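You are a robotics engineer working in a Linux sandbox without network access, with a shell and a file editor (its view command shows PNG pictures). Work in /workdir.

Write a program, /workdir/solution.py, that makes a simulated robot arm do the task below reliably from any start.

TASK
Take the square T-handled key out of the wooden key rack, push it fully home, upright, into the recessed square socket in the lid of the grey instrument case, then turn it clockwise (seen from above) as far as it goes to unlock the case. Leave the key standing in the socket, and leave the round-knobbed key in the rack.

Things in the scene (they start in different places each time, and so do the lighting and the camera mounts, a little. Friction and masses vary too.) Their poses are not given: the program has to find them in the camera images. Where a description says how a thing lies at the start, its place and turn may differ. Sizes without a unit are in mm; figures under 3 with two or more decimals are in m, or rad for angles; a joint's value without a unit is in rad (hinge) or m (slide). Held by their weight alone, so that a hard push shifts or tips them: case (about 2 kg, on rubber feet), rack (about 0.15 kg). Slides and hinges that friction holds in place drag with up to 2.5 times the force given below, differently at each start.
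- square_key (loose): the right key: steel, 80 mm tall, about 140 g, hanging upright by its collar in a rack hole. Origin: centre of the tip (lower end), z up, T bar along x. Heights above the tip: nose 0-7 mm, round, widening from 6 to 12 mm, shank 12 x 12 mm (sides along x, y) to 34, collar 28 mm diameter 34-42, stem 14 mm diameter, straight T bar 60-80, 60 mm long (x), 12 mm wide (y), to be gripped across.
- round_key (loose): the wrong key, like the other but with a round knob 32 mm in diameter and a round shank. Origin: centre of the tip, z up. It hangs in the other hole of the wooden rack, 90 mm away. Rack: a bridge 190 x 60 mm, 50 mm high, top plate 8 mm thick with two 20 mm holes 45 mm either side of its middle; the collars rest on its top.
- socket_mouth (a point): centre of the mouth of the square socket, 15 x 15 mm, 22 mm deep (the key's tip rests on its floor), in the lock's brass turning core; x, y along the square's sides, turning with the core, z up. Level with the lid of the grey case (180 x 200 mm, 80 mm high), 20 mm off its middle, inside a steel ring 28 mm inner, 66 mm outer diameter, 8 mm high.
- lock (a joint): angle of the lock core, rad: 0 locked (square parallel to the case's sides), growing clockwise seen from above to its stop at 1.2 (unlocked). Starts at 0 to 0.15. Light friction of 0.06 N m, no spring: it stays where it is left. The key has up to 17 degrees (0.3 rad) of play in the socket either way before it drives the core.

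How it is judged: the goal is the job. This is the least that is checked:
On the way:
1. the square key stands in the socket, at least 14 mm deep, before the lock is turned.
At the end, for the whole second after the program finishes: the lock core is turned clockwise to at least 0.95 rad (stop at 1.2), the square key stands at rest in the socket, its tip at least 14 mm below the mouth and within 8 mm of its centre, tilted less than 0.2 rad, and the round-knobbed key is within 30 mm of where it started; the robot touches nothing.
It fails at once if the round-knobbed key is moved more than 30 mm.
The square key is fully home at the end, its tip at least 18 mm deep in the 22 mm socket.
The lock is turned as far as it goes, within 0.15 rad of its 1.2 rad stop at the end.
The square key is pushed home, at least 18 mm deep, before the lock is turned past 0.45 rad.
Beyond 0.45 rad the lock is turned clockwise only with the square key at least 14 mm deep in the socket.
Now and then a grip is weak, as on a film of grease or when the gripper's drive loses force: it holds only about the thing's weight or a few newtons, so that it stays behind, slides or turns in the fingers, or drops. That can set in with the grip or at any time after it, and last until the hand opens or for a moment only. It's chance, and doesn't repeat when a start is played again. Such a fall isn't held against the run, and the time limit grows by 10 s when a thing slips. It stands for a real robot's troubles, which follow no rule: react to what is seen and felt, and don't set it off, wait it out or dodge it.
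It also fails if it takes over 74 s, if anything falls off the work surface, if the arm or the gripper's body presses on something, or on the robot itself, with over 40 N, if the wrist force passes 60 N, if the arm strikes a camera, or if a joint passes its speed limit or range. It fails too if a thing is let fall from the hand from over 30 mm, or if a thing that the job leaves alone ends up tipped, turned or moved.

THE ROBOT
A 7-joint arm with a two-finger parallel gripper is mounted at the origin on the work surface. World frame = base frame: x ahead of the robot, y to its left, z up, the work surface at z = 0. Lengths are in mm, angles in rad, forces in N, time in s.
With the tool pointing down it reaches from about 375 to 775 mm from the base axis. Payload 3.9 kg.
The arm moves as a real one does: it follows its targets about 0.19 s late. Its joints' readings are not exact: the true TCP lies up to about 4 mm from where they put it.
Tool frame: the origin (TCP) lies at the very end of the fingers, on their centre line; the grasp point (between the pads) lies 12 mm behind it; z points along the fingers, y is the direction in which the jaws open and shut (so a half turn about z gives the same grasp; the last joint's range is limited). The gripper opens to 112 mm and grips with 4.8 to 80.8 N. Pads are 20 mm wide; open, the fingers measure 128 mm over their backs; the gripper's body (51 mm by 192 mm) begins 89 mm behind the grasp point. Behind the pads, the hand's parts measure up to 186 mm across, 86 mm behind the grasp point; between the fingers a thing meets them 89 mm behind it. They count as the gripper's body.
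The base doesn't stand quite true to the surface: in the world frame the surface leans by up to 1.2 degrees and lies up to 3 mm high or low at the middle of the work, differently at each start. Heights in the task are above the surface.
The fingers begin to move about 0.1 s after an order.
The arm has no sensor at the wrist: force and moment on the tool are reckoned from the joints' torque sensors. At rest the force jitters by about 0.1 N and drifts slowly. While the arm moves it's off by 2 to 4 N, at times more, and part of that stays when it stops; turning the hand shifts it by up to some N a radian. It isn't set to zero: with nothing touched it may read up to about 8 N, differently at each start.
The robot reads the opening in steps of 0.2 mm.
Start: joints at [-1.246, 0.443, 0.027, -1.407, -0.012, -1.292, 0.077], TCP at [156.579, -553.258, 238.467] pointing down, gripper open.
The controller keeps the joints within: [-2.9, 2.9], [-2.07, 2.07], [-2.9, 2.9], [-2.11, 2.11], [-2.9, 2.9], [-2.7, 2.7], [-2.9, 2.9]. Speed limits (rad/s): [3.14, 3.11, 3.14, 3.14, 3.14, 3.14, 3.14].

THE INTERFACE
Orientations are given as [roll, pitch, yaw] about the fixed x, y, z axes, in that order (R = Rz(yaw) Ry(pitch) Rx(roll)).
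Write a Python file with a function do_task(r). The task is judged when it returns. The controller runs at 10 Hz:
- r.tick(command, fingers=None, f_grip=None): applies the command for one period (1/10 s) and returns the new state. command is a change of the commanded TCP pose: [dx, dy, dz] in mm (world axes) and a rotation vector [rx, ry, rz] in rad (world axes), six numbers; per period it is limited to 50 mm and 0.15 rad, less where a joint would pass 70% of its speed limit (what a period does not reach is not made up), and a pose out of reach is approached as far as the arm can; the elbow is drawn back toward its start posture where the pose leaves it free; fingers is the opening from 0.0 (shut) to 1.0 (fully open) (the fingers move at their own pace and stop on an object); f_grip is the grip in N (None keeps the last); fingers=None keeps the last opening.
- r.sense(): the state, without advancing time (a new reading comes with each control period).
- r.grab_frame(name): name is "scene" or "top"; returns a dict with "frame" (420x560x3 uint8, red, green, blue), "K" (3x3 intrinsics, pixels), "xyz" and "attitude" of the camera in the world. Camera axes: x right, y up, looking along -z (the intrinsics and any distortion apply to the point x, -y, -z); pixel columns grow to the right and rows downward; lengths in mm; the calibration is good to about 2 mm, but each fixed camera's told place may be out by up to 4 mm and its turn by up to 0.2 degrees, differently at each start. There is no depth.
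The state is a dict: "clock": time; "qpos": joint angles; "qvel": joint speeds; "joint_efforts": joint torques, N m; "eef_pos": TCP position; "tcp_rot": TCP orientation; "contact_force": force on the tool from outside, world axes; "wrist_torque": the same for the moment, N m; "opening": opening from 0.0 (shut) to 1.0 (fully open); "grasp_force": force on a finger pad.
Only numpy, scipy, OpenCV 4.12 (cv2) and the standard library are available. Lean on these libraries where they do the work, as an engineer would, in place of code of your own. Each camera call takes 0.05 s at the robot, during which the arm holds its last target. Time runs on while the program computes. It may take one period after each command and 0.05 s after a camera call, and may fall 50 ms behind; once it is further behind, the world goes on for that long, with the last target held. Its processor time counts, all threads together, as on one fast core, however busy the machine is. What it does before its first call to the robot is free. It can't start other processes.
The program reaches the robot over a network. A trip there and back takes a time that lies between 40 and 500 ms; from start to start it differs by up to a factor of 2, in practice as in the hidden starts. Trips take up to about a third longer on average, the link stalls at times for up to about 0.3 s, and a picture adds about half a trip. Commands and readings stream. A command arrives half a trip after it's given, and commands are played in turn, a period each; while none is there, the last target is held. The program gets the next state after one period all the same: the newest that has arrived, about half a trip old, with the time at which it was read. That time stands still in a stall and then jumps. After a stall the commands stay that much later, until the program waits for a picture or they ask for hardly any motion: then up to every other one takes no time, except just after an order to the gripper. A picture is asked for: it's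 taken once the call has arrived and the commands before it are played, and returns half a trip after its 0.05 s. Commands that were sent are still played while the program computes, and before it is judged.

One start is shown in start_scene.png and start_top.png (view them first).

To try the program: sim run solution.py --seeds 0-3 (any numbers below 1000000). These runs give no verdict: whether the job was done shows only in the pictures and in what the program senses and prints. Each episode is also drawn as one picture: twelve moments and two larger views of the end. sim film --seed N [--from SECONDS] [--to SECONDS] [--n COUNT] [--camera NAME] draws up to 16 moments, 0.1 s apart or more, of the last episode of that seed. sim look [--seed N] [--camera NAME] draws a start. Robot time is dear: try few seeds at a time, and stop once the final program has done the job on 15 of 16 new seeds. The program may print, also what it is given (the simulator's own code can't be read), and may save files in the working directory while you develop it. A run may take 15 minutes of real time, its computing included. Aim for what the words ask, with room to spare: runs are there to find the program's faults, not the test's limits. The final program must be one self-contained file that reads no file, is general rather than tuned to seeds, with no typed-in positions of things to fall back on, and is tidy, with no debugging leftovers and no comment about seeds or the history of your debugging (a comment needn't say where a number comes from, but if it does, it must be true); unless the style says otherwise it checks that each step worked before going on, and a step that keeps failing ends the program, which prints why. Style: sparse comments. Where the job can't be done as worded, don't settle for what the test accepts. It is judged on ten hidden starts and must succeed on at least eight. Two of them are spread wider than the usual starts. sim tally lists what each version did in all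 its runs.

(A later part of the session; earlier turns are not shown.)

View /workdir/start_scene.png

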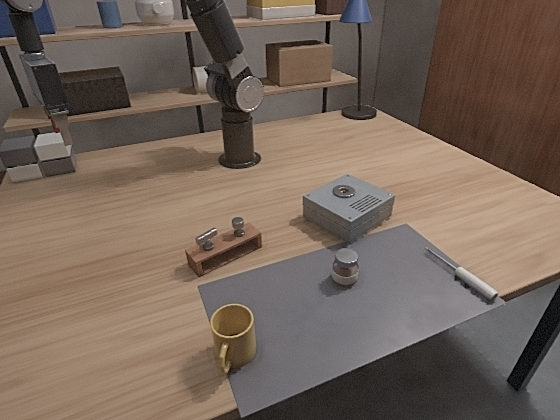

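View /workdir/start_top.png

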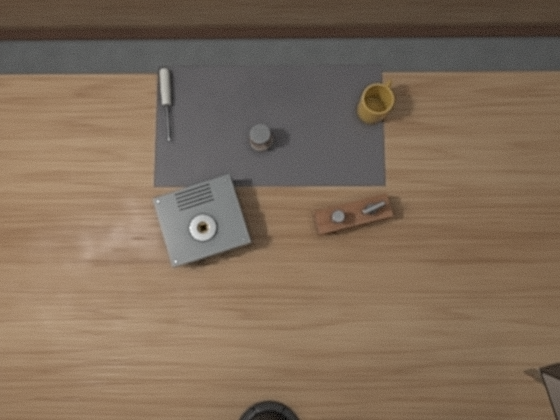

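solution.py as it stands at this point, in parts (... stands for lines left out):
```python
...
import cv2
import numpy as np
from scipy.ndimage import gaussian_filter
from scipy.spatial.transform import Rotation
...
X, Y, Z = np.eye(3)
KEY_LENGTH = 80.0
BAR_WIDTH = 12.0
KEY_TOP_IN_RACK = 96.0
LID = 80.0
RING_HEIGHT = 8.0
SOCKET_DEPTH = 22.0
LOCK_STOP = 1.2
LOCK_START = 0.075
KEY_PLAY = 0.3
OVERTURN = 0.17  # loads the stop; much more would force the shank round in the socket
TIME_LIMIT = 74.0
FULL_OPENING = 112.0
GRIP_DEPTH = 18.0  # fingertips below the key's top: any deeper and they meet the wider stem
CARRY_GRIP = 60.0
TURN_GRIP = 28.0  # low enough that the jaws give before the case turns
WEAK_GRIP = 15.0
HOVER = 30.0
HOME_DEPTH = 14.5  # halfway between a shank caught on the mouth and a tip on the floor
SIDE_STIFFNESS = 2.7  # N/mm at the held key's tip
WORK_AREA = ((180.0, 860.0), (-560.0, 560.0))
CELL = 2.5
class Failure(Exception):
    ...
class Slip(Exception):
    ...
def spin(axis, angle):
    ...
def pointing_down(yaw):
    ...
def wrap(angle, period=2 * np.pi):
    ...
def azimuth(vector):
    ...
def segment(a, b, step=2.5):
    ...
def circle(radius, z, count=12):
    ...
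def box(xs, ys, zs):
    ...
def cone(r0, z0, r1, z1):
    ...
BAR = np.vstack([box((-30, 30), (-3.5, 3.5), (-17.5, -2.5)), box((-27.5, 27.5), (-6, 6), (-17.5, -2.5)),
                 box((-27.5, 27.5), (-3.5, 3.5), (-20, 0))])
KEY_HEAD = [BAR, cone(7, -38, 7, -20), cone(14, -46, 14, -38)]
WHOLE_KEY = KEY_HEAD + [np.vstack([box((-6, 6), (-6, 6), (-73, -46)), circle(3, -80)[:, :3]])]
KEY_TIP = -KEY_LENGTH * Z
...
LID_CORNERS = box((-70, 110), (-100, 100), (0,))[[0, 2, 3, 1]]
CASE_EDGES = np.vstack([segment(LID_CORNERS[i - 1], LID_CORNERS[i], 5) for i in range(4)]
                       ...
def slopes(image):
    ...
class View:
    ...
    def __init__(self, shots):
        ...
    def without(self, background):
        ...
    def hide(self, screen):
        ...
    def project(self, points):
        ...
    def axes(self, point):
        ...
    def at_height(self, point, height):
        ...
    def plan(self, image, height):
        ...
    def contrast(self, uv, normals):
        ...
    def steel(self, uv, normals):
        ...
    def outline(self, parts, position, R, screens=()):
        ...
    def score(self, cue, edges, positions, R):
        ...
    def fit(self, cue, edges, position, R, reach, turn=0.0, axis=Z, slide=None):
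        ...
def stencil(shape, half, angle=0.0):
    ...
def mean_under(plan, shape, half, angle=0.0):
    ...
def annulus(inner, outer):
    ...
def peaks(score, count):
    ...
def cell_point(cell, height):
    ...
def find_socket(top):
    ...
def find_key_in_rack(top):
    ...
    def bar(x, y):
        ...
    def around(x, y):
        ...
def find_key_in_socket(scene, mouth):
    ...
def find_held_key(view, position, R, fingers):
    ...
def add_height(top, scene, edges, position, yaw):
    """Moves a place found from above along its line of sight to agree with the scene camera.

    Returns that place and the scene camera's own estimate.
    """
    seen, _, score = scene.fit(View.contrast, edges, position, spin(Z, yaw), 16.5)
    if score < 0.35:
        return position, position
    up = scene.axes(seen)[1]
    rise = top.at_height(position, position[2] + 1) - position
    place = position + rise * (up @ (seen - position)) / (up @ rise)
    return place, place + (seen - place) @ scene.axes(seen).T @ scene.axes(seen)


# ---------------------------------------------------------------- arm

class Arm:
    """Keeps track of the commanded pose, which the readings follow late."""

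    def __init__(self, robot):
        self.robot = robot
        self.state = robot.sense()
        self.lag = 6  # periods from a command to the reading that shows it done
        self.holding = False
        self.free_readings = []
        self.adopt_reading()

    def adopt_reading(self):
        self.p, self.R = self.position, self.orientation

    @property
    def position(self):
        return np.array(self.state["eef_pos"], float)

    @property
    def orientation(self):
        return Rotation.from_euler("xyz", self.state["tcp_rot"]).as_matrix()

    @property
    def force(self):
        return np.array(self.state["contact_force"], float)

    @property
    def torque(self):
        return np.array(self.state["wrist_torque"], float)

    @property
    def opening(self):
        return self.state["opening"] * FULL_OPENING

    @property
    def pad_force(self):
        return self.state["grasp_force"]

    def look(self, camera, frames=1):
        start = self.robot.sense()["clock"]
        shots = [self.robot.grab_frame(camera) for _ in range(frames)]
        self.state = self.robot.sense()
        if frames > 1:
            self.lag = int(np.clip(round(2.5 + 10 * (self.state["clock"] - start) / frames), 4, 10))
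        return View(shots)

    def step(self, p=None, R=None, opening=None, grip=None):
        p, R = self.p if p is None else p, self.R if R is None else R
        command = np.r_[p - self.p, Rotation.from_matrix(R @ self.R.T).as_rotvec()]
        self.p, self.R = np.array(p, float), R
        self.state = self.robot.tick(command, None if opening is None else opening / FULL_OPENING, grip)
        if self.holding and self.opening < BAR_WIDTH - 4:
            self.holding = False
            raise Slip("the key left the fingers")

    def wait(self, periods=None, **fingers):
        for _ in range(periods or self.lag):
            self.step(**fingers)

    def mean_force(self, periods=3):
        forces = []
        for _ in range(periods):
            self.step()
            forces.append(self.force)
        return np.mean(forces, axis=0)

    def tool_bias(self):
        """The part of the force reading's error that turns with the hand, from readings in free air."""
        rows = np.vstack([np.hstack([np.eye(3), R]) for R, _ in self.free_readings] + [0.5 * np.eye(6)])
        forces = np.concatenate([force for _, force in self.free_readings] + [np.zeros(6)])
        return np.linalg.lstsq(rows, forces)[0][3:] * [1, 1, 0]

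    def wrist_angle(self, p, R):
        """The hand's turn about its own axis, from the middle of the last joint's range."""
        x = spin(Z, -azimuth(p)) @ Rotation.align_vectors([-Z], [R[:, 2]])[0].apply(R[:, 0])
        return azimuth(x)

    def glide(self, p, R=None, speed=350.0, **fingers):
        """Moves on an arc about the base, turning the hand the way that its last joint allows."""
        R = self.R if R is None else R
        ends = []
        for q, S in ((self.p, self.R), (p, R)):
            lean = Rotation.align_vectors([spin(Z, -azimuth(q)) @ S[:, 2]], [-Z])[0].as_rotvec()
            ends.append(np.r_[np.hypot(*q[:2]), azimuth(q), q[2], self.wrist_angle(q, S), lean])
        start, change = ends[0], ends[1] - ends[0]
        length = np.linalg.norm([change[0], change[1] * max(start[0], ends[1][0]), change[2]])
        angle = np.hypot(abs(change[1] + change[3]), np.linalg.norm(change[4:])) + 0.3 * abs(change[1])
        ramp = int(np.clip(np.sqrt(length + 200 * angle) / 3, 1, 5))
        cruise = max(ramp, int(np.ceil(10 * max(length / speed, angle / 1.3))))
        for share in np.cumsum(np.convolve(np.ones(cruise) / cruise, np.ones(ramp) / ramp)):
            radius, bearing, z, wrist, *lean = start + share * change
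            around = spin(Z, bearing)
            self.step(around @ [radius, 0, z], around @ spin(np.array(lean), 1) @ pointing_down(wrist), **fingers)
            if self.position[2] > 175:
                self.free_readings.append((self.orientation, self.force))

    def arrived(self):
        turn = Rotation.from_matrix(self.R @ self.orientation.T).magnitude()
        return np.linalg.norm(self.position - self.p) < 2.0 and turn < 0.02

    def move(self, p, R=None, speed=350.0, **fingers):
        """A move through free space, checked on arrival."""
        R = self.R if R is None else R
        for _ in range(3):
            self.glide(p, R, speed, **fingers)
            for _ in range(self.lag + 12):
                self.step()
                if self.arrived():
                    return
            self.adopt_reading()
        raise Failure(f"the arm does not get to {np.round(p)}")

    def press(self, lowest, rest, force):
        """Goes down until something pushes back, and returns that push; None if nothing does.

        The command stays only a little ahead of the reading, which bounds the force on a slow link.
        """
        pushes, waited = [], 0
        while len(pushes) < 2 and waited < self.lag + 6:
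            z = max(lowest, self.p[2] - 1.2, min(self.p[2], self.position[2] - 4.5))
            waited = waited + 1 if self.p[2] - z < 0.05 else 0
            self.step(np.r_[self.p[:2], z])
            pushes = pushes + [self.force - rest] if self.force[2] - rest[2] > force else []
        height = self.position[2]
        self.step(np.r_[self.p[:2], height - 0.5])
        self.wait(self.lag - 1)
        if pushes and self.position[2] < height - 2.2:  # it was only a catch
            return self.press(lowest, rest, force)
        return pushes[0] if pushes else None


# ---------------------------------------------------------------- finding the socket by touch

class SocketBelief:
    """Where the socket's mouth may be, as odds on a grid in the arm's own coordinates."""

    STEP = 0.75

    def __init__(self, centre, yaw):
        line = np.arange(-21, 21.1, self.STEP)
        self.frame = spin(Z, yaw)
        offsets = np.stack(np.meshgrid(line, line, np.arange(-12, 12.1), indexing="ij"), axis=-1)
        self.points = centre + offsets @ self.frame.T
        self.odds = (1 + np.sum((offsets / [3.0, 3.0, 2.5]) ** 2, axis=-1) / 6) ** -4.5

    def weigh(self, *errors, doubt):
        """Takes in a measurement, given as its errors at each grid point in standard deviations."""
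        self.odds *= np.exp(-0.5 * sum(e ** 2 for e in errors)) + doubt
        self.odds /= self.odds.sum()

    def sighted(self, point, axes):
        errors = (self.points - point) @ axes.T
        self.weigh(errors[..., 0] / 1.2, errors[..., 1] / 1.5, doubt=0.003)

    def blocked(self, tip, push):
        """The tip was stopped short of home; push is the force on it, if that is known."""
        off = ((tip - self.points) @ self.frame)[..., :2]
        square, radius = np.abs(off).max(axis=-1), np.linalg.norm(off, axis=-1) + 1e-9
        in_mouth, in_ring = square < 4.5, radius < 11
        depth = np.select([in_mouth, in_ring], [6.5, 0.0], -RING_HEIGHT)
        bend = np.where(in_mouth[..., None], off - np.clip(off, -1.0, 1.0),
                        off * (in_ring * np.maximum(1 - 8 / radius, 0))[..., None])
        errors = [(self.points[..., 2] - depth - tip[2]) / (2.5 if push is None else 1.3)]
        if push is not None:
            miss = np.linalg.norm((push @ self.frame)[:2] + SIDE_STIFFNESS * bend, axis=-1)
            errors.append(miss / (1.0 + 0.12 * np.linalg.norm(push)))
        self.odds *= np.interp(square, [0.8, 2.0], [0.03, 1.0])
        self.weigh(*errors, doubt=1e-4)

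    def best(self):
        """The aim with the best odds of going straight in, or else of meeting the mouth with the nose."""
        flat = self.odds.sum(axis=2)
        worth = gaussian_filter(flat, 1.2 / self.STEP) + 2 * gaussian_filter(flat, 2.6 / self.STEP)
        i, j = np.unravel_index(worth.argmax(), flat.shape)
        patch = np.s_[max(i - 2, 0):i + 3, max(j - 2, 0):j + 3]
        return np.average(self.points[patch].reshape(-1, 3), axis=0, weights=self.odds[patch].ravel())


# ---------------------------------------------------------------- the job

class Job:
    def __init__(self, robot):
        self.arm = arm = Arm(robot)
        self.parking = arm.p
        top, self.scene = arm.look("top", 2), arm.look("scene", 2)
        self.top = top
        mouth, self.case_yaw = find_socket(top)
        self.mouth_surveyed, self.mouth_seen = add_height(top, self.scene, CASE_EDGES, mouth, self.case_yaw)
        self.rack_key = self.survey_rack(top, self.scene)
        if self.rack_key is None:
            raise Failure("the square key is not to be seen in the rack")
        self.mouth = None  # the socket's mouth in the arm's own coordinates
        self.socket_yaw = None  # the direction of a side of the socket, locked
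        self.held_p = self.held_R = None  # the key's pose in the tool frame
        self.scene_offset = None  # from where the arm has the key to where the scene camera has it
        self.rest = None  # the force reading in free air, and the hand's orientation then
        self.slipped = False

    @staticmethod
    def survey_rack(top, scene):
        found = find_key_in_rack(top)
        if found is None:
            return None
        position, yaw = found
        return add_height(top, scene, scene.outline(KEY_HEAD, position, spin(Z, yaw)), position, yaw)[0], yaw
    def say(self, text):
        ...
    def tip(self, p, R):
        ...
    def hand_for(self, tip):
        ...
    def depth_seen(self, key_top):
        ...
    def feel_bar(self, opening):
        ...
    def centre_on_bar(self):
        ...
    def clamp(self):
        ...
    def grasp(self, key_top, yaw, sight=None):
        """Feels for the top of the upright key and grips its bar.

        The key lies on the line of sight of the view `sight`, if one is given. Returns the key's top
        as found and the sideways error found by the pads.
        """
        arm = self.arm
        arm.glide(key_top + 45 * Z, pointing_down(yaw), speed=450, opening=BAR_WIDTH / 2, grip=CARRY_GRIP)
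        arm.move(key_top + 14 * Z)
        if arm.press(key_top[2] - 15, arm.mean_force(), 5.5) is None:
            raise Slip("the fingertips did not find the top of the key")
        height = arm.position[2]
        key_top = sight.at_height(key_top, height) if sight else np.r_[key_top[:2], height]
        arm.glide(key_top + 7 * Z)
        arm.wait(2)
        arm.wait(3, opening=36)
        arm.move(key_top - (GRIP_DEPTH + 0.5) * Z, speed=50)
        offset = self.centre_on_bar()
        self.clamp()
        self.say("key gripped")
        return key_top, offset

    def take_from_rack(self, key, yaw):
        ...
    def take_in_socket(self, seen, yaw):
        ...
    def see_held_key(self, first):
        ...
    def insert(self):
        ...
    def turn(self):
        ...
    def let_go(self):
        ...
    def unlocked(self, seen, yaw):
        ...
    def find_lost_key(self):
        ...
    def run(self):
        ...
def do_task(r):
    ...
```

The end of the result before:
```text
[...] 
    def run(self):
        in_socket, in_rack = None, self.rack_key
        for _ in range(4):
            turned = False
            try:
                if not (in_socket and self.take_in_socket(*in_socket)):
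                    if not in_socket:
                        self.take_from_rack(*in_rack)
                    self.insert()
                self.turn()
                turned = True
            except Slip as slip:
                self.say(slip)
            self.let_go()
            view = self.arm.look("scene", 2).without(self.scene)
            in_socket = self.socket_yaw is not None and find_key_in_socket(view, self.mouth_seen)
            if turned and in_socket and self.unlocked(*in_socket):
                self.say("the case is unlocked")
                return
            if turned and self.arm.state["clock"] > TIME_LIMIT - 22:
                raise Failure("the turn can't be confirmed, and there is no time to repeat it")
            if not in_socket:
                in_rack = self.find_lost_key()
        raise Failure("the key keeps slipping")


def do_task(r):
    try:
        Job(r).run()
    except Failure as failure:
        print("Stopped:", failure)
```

```bash
cd /workdir; python3 - <<'E'
s=open('solution.py').read()
s=s.replace('''        self.wait(self.lag - 1)
        if pushes and self.position[2] < height - 2.2:  # it was only a catch
            return self.press(lowest, rest, force)
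''','''        for _ in range(self.lag - 1):
            self.step()
            if pushes and self.position[2] < height - 2.2:  # it was only a catch
                return self.press(lowest, rest, force)
''')
s=s.replace('''        if arm.press(key_top[2] - 15, arm.mean_force(), 5.5) is None:''','''        self.rest = arm.mean_force(), arm.R
        if arm.press(key_top[2] - 15, self.rest[0], 5.5) is None:''')
s=s.replace('''    def wrist_angle(self, p, R):''','''    @staticmethod
    def wrist_angle(p, R):''')
s=s.replace('''        top, self.scene = arm.look("top", 2), arm.look("scene", 2)
        self.top = top
        mouth, self.case_yaw = find_socket(top)
        self.mouth_surveyed, self.mouth_seen = add_height(top, self.scene, CASE_EDGES, mouth, self.case_yaw)
        self.rack_key = self.survey_rack(top, self.scene)''','''        self.top, self.scene = arm.look("top", 2), arm.look("scene", 2)
        mouth, self.case_yaw = find_socket(self.top)
        self.mouth_surveyed, self.mouth_seen = add_height(self.top, self.scene, CASE_EDGES, mouth, self.case_yaw)
        self.rack_key = self.survey_rack(self.top, self.scene)''')
open('solution.py','w').write(s)
E
grep -n "DBG\|seed" solution.py; sim run solution.py --seeds 200-205 | tee f1.txt
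```

```text
seed 200: ran (36.53 s, 1.7 s of it while the program computed)
  peaks (forces smoothed over 0.04 s; joint_speed as a share of its limit): {'wrist_N': 33.53, 'joint_speed': 0.21}
  printed:
     14.6 s  weak grip, 10 N
     16.4 s  key gripped
     27.3 s  the key stops 21 mm deep
     31.9 s  key turned
     34.8 s  the case is unlocked
seed 201: ran (34.64 s, 1.49 s of it while the program computed)
  peaks (forces smoothed over 0.04 s; joint_speed as a share of its limit): {'wrist_N': 26.42, 'joint_speed': 0.25}
  printed:
     14.1 s  key gripped
     25.9 s  the key stops 22 mm deep
     30.3 s  key turned
     33.0 s  the case is unlocked
seed 202: ran (35.23 s, 1.68 s of it while the program computed)
  peaks (forces smoothed over 0.04 s; joint_speed as a share of its limit): {'wrist_N': 25.85, 'joint_speed': 0.25}
  printed:
     14.8 s  key gripped
     26.3 s  the key stops 20 mm deep
     30.8 s  key turned
     33.6 s  the case is unlocked
seed 203: ran (35.18 s, 1.65 s of it while the program computed)
  peaks (forces smoothed over 0.04 s; joint_speed as a share of its limit): {'wrist_N': 24.37, 'joint_speed': 0.27}
  printed:
     15.5 s  key gripped
     26.1 s  the key stops 20 mm deep
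     30.7 s  key turned
     33.5 s  the case is unlocked
seed 204: ran (34.53 s, 1.06 s of it while the program computed)
  peaks (forces smoothed over 0.04 s; joint_speed as a share of its limit): {'wrist_N': 26.97, 'joint_speed': 0.23}
  printed:
     15.4 s  key gripped
     25.5 s  the key stops 19 mm deep
     30.0 s  key turned
     32.9 s  the case is unlocked
seed 205: ran (32.22 s, 1.2 s of it while the program computed)
  peaks (forces smoothed over 0.04 s; joint_speed as a share of its limit): {'wrist_N': 25.68, 'joint_speed': 0.22}
  printed:
     13.3 s  key gripped
     23.6 s  the key stops 21 mm deep
     28.0 s  key turned
     30.6 s  the case is unlocked
seed 200 drawn, picture: /workdir/pics/film_28_200.png
seed 201 drawn, picture: /workdir/pics/film_28_201.png
seed 202 drawn, picture: /workdir/pics/film_28_202.png
seed 203 drawn, picture: /workdir/pics/film_28_203.png
seed 204 drawn, picture: /workdir/pics/film_28_204.png
seed 205 drawn, picture: /workdir/pics/film_28_205.png
6 run
```

View /workdir/pics/film_28_200.png

```bash
cd /workdir; sim run solution.py --seeds 206-210 | tee f2.txt | grep -v drawn; sim tally | tail -2
```

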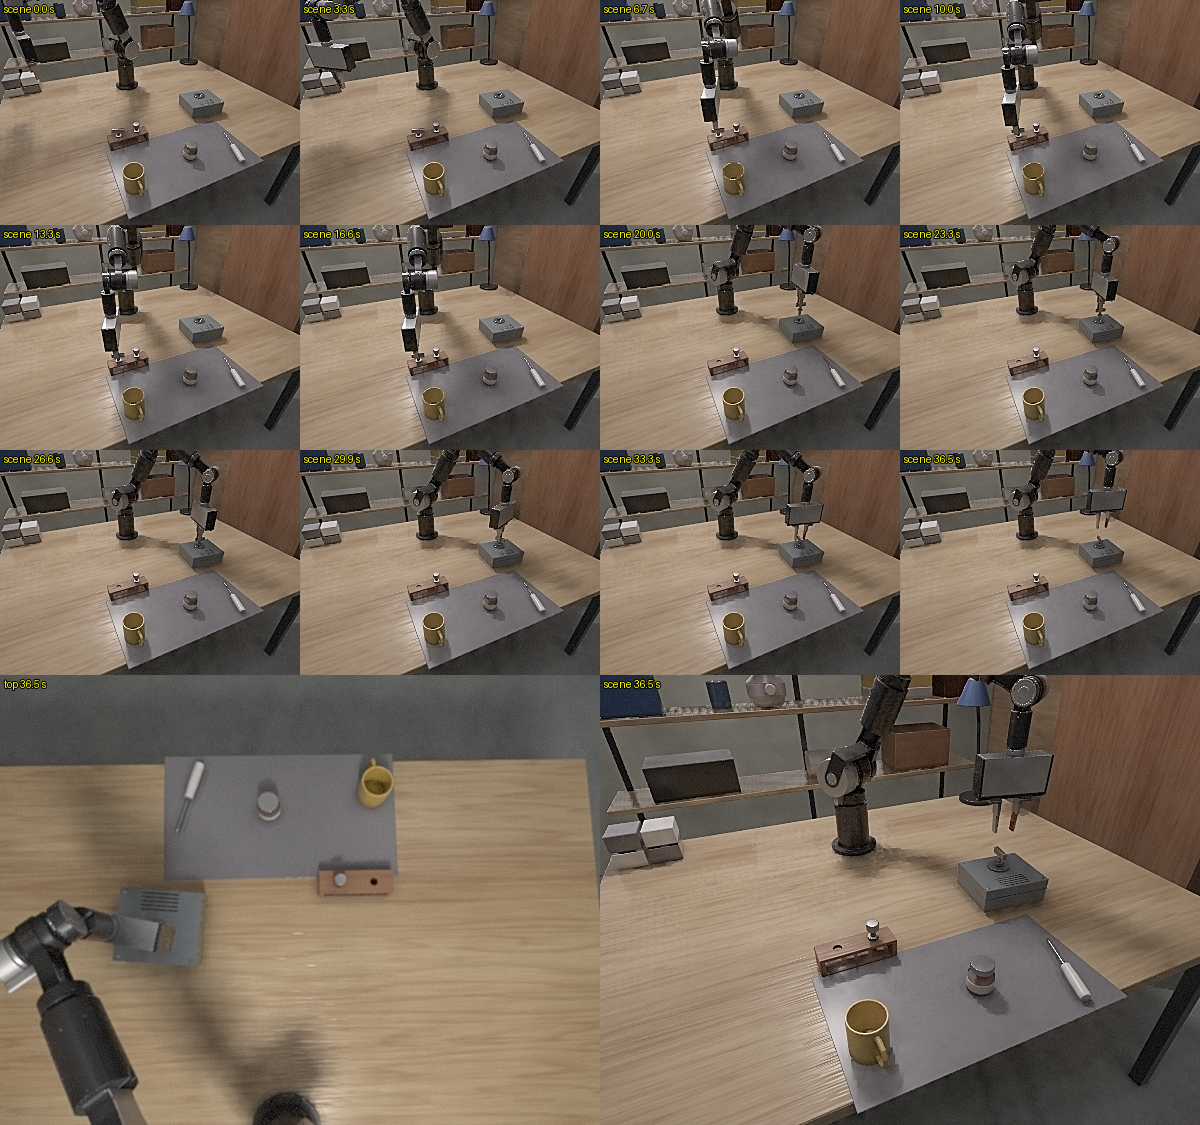

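```text
seed 206: ran (34.9 s, 1.63 s of it while the program computed)
  peaks (forces smoothed over 0.04 s; joint_speed as a share of its limit): {'wrist_N': 31.19, 'joint_speed': 0.27}
  printed:
     14.2 s  key gripped
     25.9 s  the key stops 21 mm deep
     30.4 s  key turned
     33.3 s  the case is unlocked
seed 207: ran (36.33 s, 1.57 s of it while the program computed)
  peaks (forces smoothed over 0.04 s; joint_speed as a share of its limit): {'wrist_N': 24.72, 'joint_speed': 0.21}
  printed:
     16.6 s  key gripped
     27.2 s  the key stops 20 mm deep
     31.7 s  key turned
     34.8 s  the case is unlocked
seed 208: ran (33.52 s, 1.26 s of it while the program computed)
  peaks (forces smoothed over 0.04 s; joint_speed as a share of its limit): {'wrist_N': 32.04, 'joint_speed': 0.23}
  printed:
     14.8 s  key gripped
     24.6 s  the key stops 19 mm deep
     29.1 s  key turned
     32.0 s  the case is unlocked
seed 209: ran (33.79 s, 1.75 s of it while the program computed)
  peaks (forces smoothed over 0.04 s; joint_speed as a share of its limit): {'wrist_N': 28.08, 'joint_speed': 0.19}
  printed:
     14.2 s  key gripped
     24.7 s  the key stops 18 mm deep
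     29.2 s  key turned
     32.2 s  the case is unlocked
seed 210: ran (37.86 s, 1.49 s of it while the program computed)
  peaks (forces smoothed over 0.04 s; joint_speed as a share of its limit): {'wrist_N': 30.61, 'joint_speed': 0.17}
  printed:
     16.4 s  key gripped
     28.4 s  the key stops 18 mm deep
     33.0 s  key turned
     36.1 s  the case is unlocked
5 run
version 11, t.py: 1 runs, on seeds 15; peak wrist force 24 N, highest fall 0 mm, largest shift of a thing to be left alone 0 mm
version 12, solution.py as it stands: 11 runs, on seeds 200-210; peak wrist force 34 N, highest fall 0 mm, largest shift of a thing to be left alone 2 mm
```

```bash
cd /workdir; sim run solution.py --seeds 211-215 | tee f3.txt | grep -v drawn; sim tally | tail -1; python3 - <<'E'
import glob,cv2,numpy as np
ims=[cv2.imread(glob.glob(f'pics/film_*_{s}.png')[0])[675+150:675+360,600+130:600+510] for s in range(200,216)]
cv2.imwrite('o.png',cv2.resize(np.vstack([np.hstack(ims[i:i+4]) for i in range(0,16,4)]),None,fx=1.3,fy=1.3,interpolation=cv2.INTER_CUBIC))
E
```

View /workdir/o.png

```text
seed 211: ran (53.53 s, 1.79 s of it while the program computed)
  peaks (forces smoothed over 0.04 s; joint_speed as a share of its limit): {'wrist_N': 25.35, 'joint_speed': 0.29}
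  printed:
     18.5 s  key gripped
     29.1 s  the key stops 20 mm deep
     31.1 s  the key is turning in the fingers
     45.0 s  key gripped
     48.8 s  key turned
     51.9 s  the case is unlocked
seed 212: ran (35.73 s, 1.21 s of it while the program computed)
  peaks (forces smoothed over 0.04 s; joint_speed as a share of its limit): {'wrist_N': 29.53, 'joint_speed': 0.18}
  printed:
     15.8 s  key gripped
     26.8 s  the key stops 21 mm deep
     31.3 s  key turned
     34.2 s  the case is unlocked
seed 213: ran (33.21 s, 2.09 s of it while the program computed)
  peaks (forces smoothed over 0.04 s; joint_speed as a share of its limit): {'wrist_N': 24.2, 'joint_speed': 0.3}
  printed:
     15.2 s  key gripped
     24.5 s  the key stops 20 mm deep
     28.9 s  key turned
     31.4 s  the case is unlocked
seed 214: ran (61.54 s, 1.95 s of it while the program computed)
  peaks (forces smoothed over 0.04 s; joint_speed as a share of its limit): {'wrist_N': 29.49, 'joint_speed': 0.49}
  printed:
     15.8 s  key gripped
     24.3 s  the key stops 7 mm deep
     32.3 s  the key stops 21 mm deep
     36.8 s  key turned
     53.1 s  weak grip, 7 N
     55.1 s  key gripped
     57.0 s  key turned
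    Stopped: the turn can't be confirmed, and there is no time to repeat it
seed 215: ran (32.26 s, 1.3 s of it while the program computed)
  peaks (forces smoothed over 0.04 s; joint_speed as a share of its limit): {'wrist_N': 25.35, 'joint_speed': 0.24}
  printed:
     13.8 s  key gripped
     23.8 s  the key stops 21 mm deep
     28.2 s  key turned
     30.7 s  the case is unlocked
5 run
version 12, solution.py as it stands: 16 runs, on seeds 200-215; peak wrist force 34 N, highest fall 0 mm, largest shift of a thing to be left alone 2 mm
```

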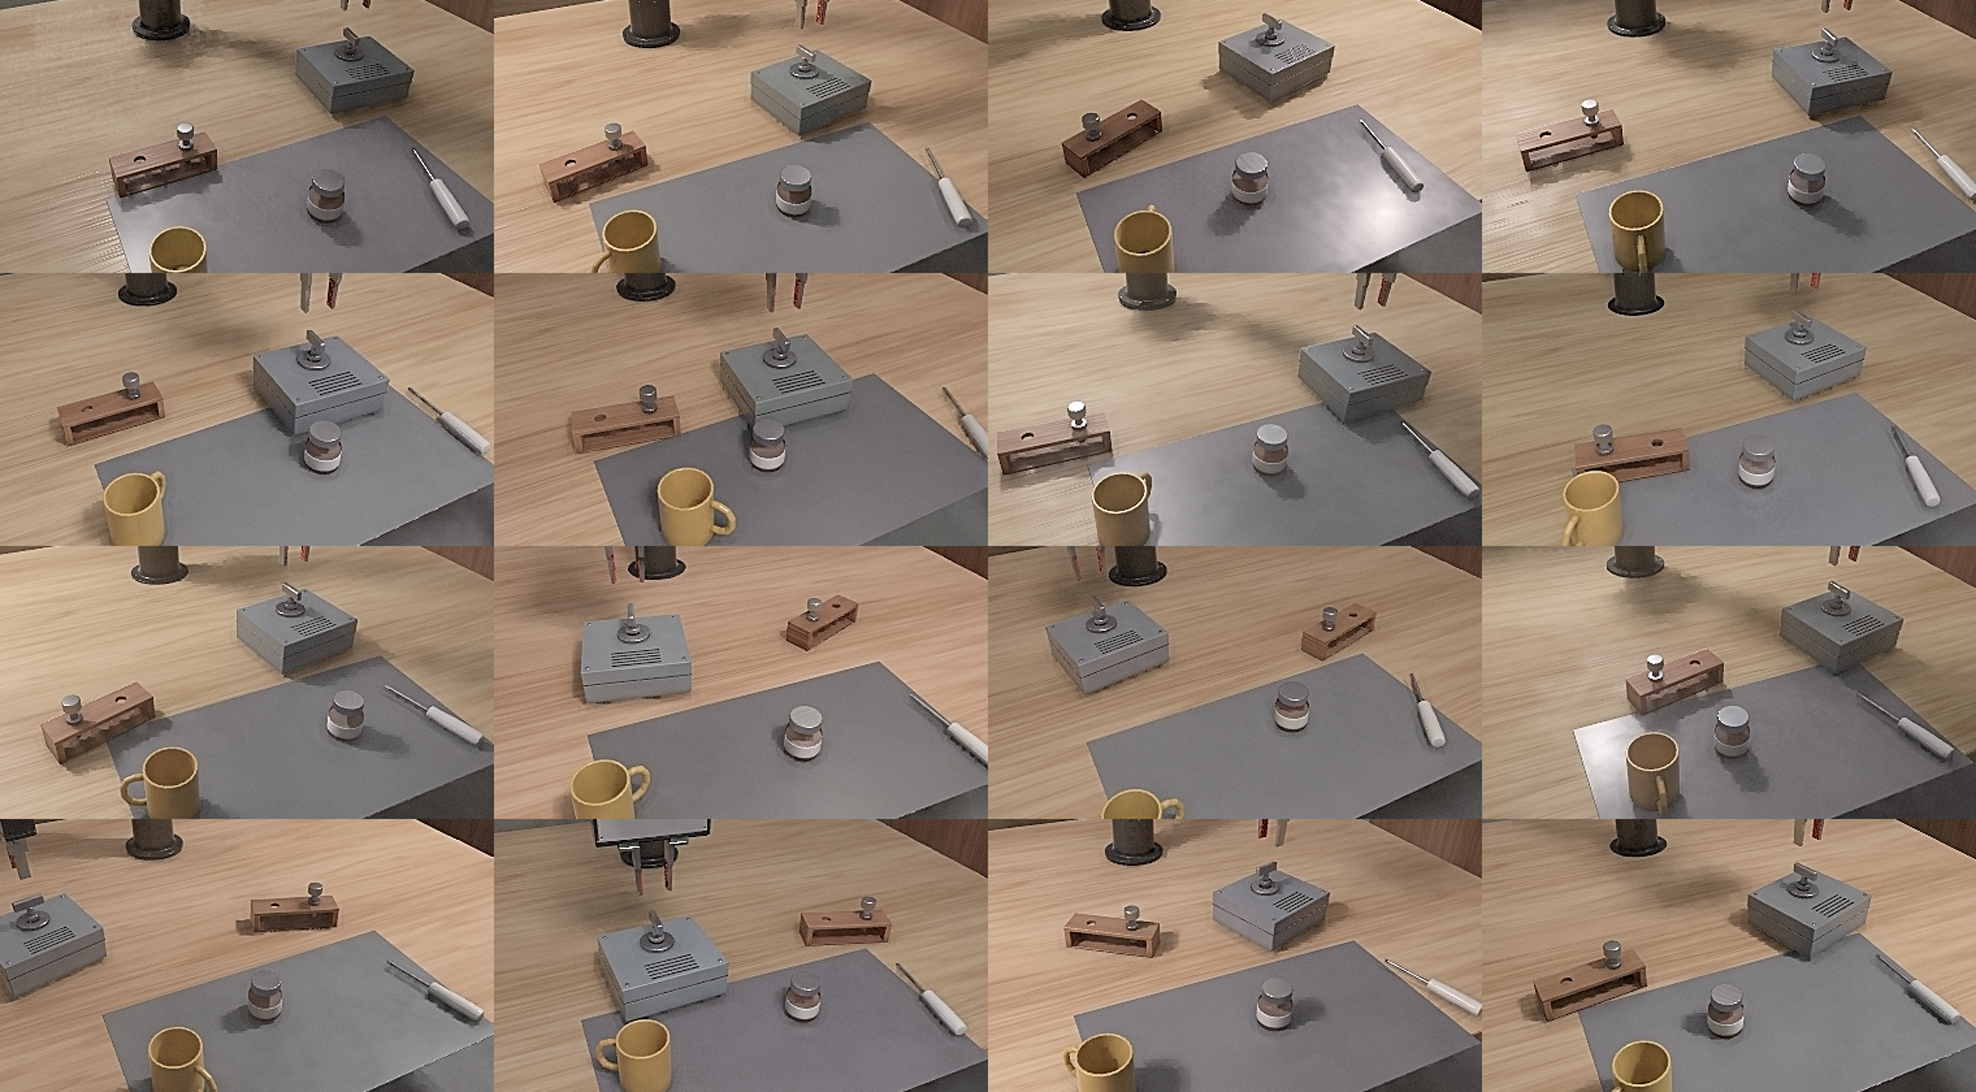

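```bash
cd /workdir; for a in "0 0.2" "32.5 32.7" "39.5 39.7" "61 61.3"; do set -- $a; sim film --seed 214 --from $1 --to $2 --n 1 --camera scene; done; sim film --seed 214 --from 30 --to 61.4 --n 16 --camera top; sim look --seed 214 --camera top
```

```text
picture: /workdir/pics/part_0_214.png
picture: /workdir/pics/part_1_214.png
picture: /workdir/pics/part_2_214.png
picture: /workdir/pics/part_3_214.png
picture: /workdir/pics/part_4_214.png
picture: /workdir/pics/look_85.png
```

```bash
cd /workdir; python3 - <<'E'
import cv2,numpy as np
ims=[cv2.imread(f'pics/part_{i}_214.png') for i in range(4)]; print([i.shape for i in ims])
o=[]
for im in ims:
    s=im.shape[1]/560
    o.append(cv2.resize(im[int(140*s):int(250*s),int(265*s):int(385*s)],(480,440),interpolation=cv2.INTER_CUBIC))
cv2.imwrite('o.png',np.hstack(o))
E
```

View /workdir/o.png

View /workdir/pics/film_30_214.png

```bash
cd /workdir; ls pics/*214*
```

```text
[(450, 1200, 3), (450, 1200, 3), (450, 1200, 3), (450, 1200, 3)]
```

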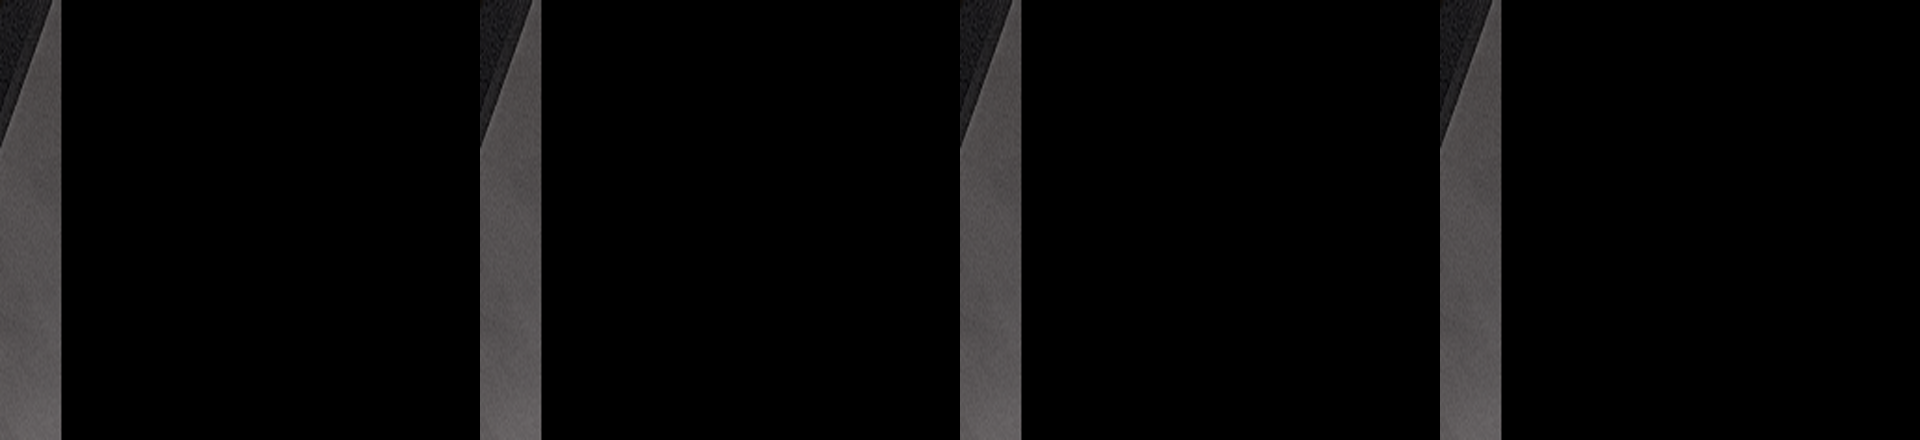

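```text
The path /workdir/pics/film_30_214.png does not exist. Please provide a valid path.
```

```text
pics/film_38_214.png
pics/part_0_214.png
pics/part_1_214.png
pics/part_2_214.png
pics/part_3_214.png
pics/part_4_214.png
```

```bash
cd /workdir; python3 - <<'E'
import cv2,numpy as np
ims=[cv2.imread(f'pics/part_{i}_214.png') for i in range(4)]
cv2.imwrite('o.png',np.hstack([cv2.resize(im[150:260,325:445],(480,440),interpolation=cv2.INTER_CUBIC) for im in ims]))
E
```

View /workdir/o.png

View /workdir/pics/film_38_214.png

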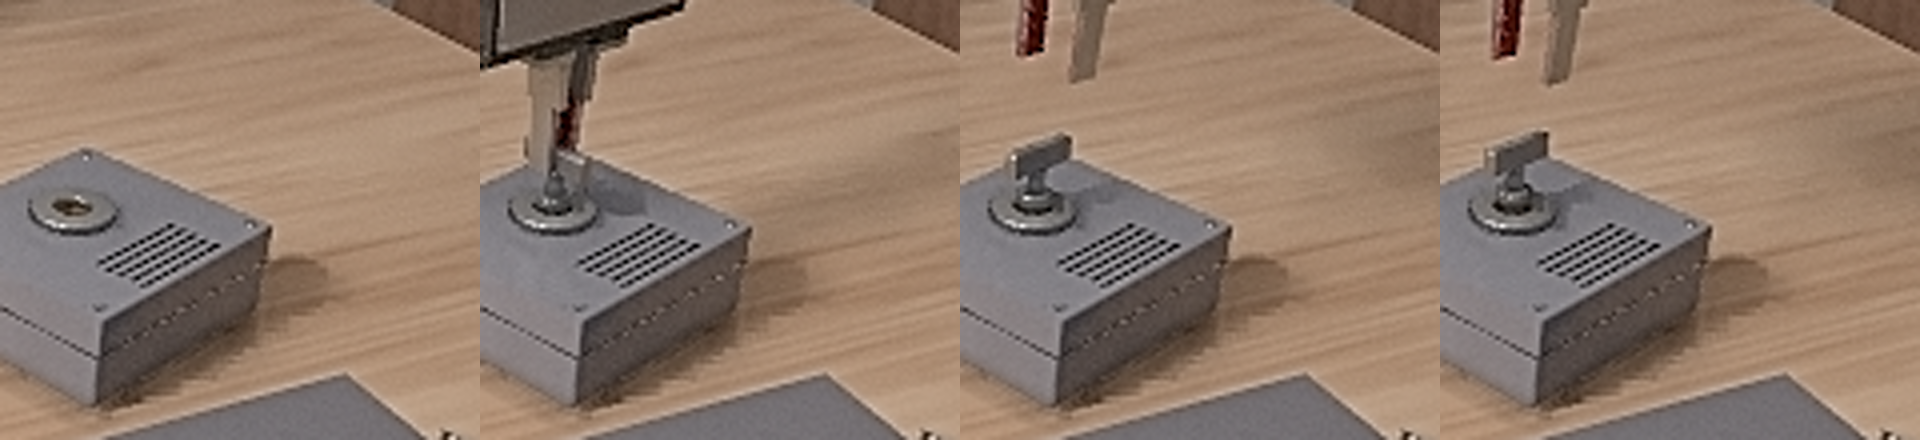

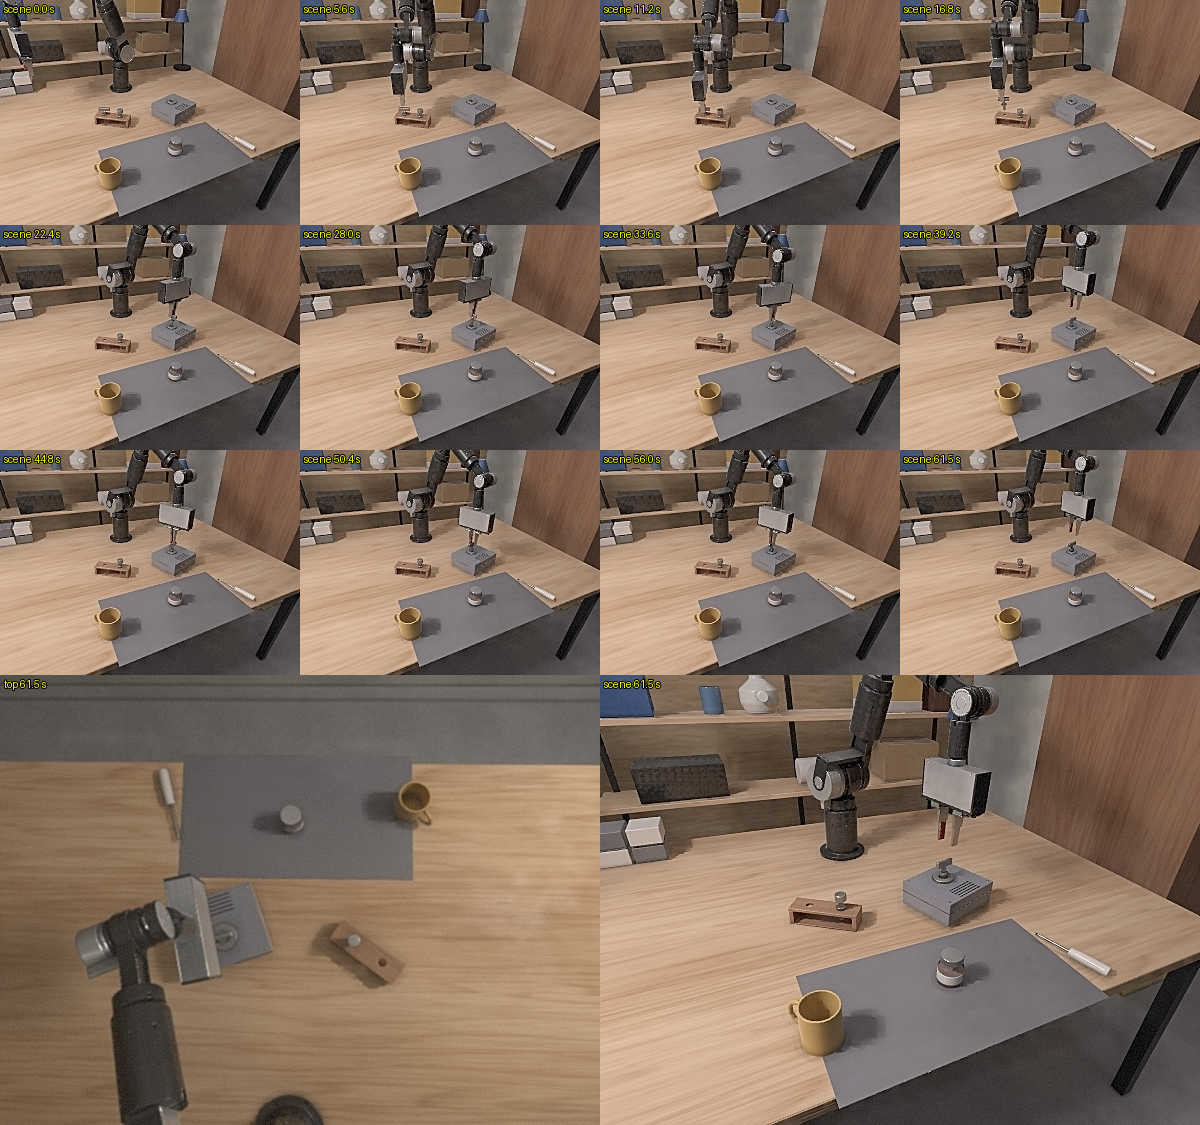

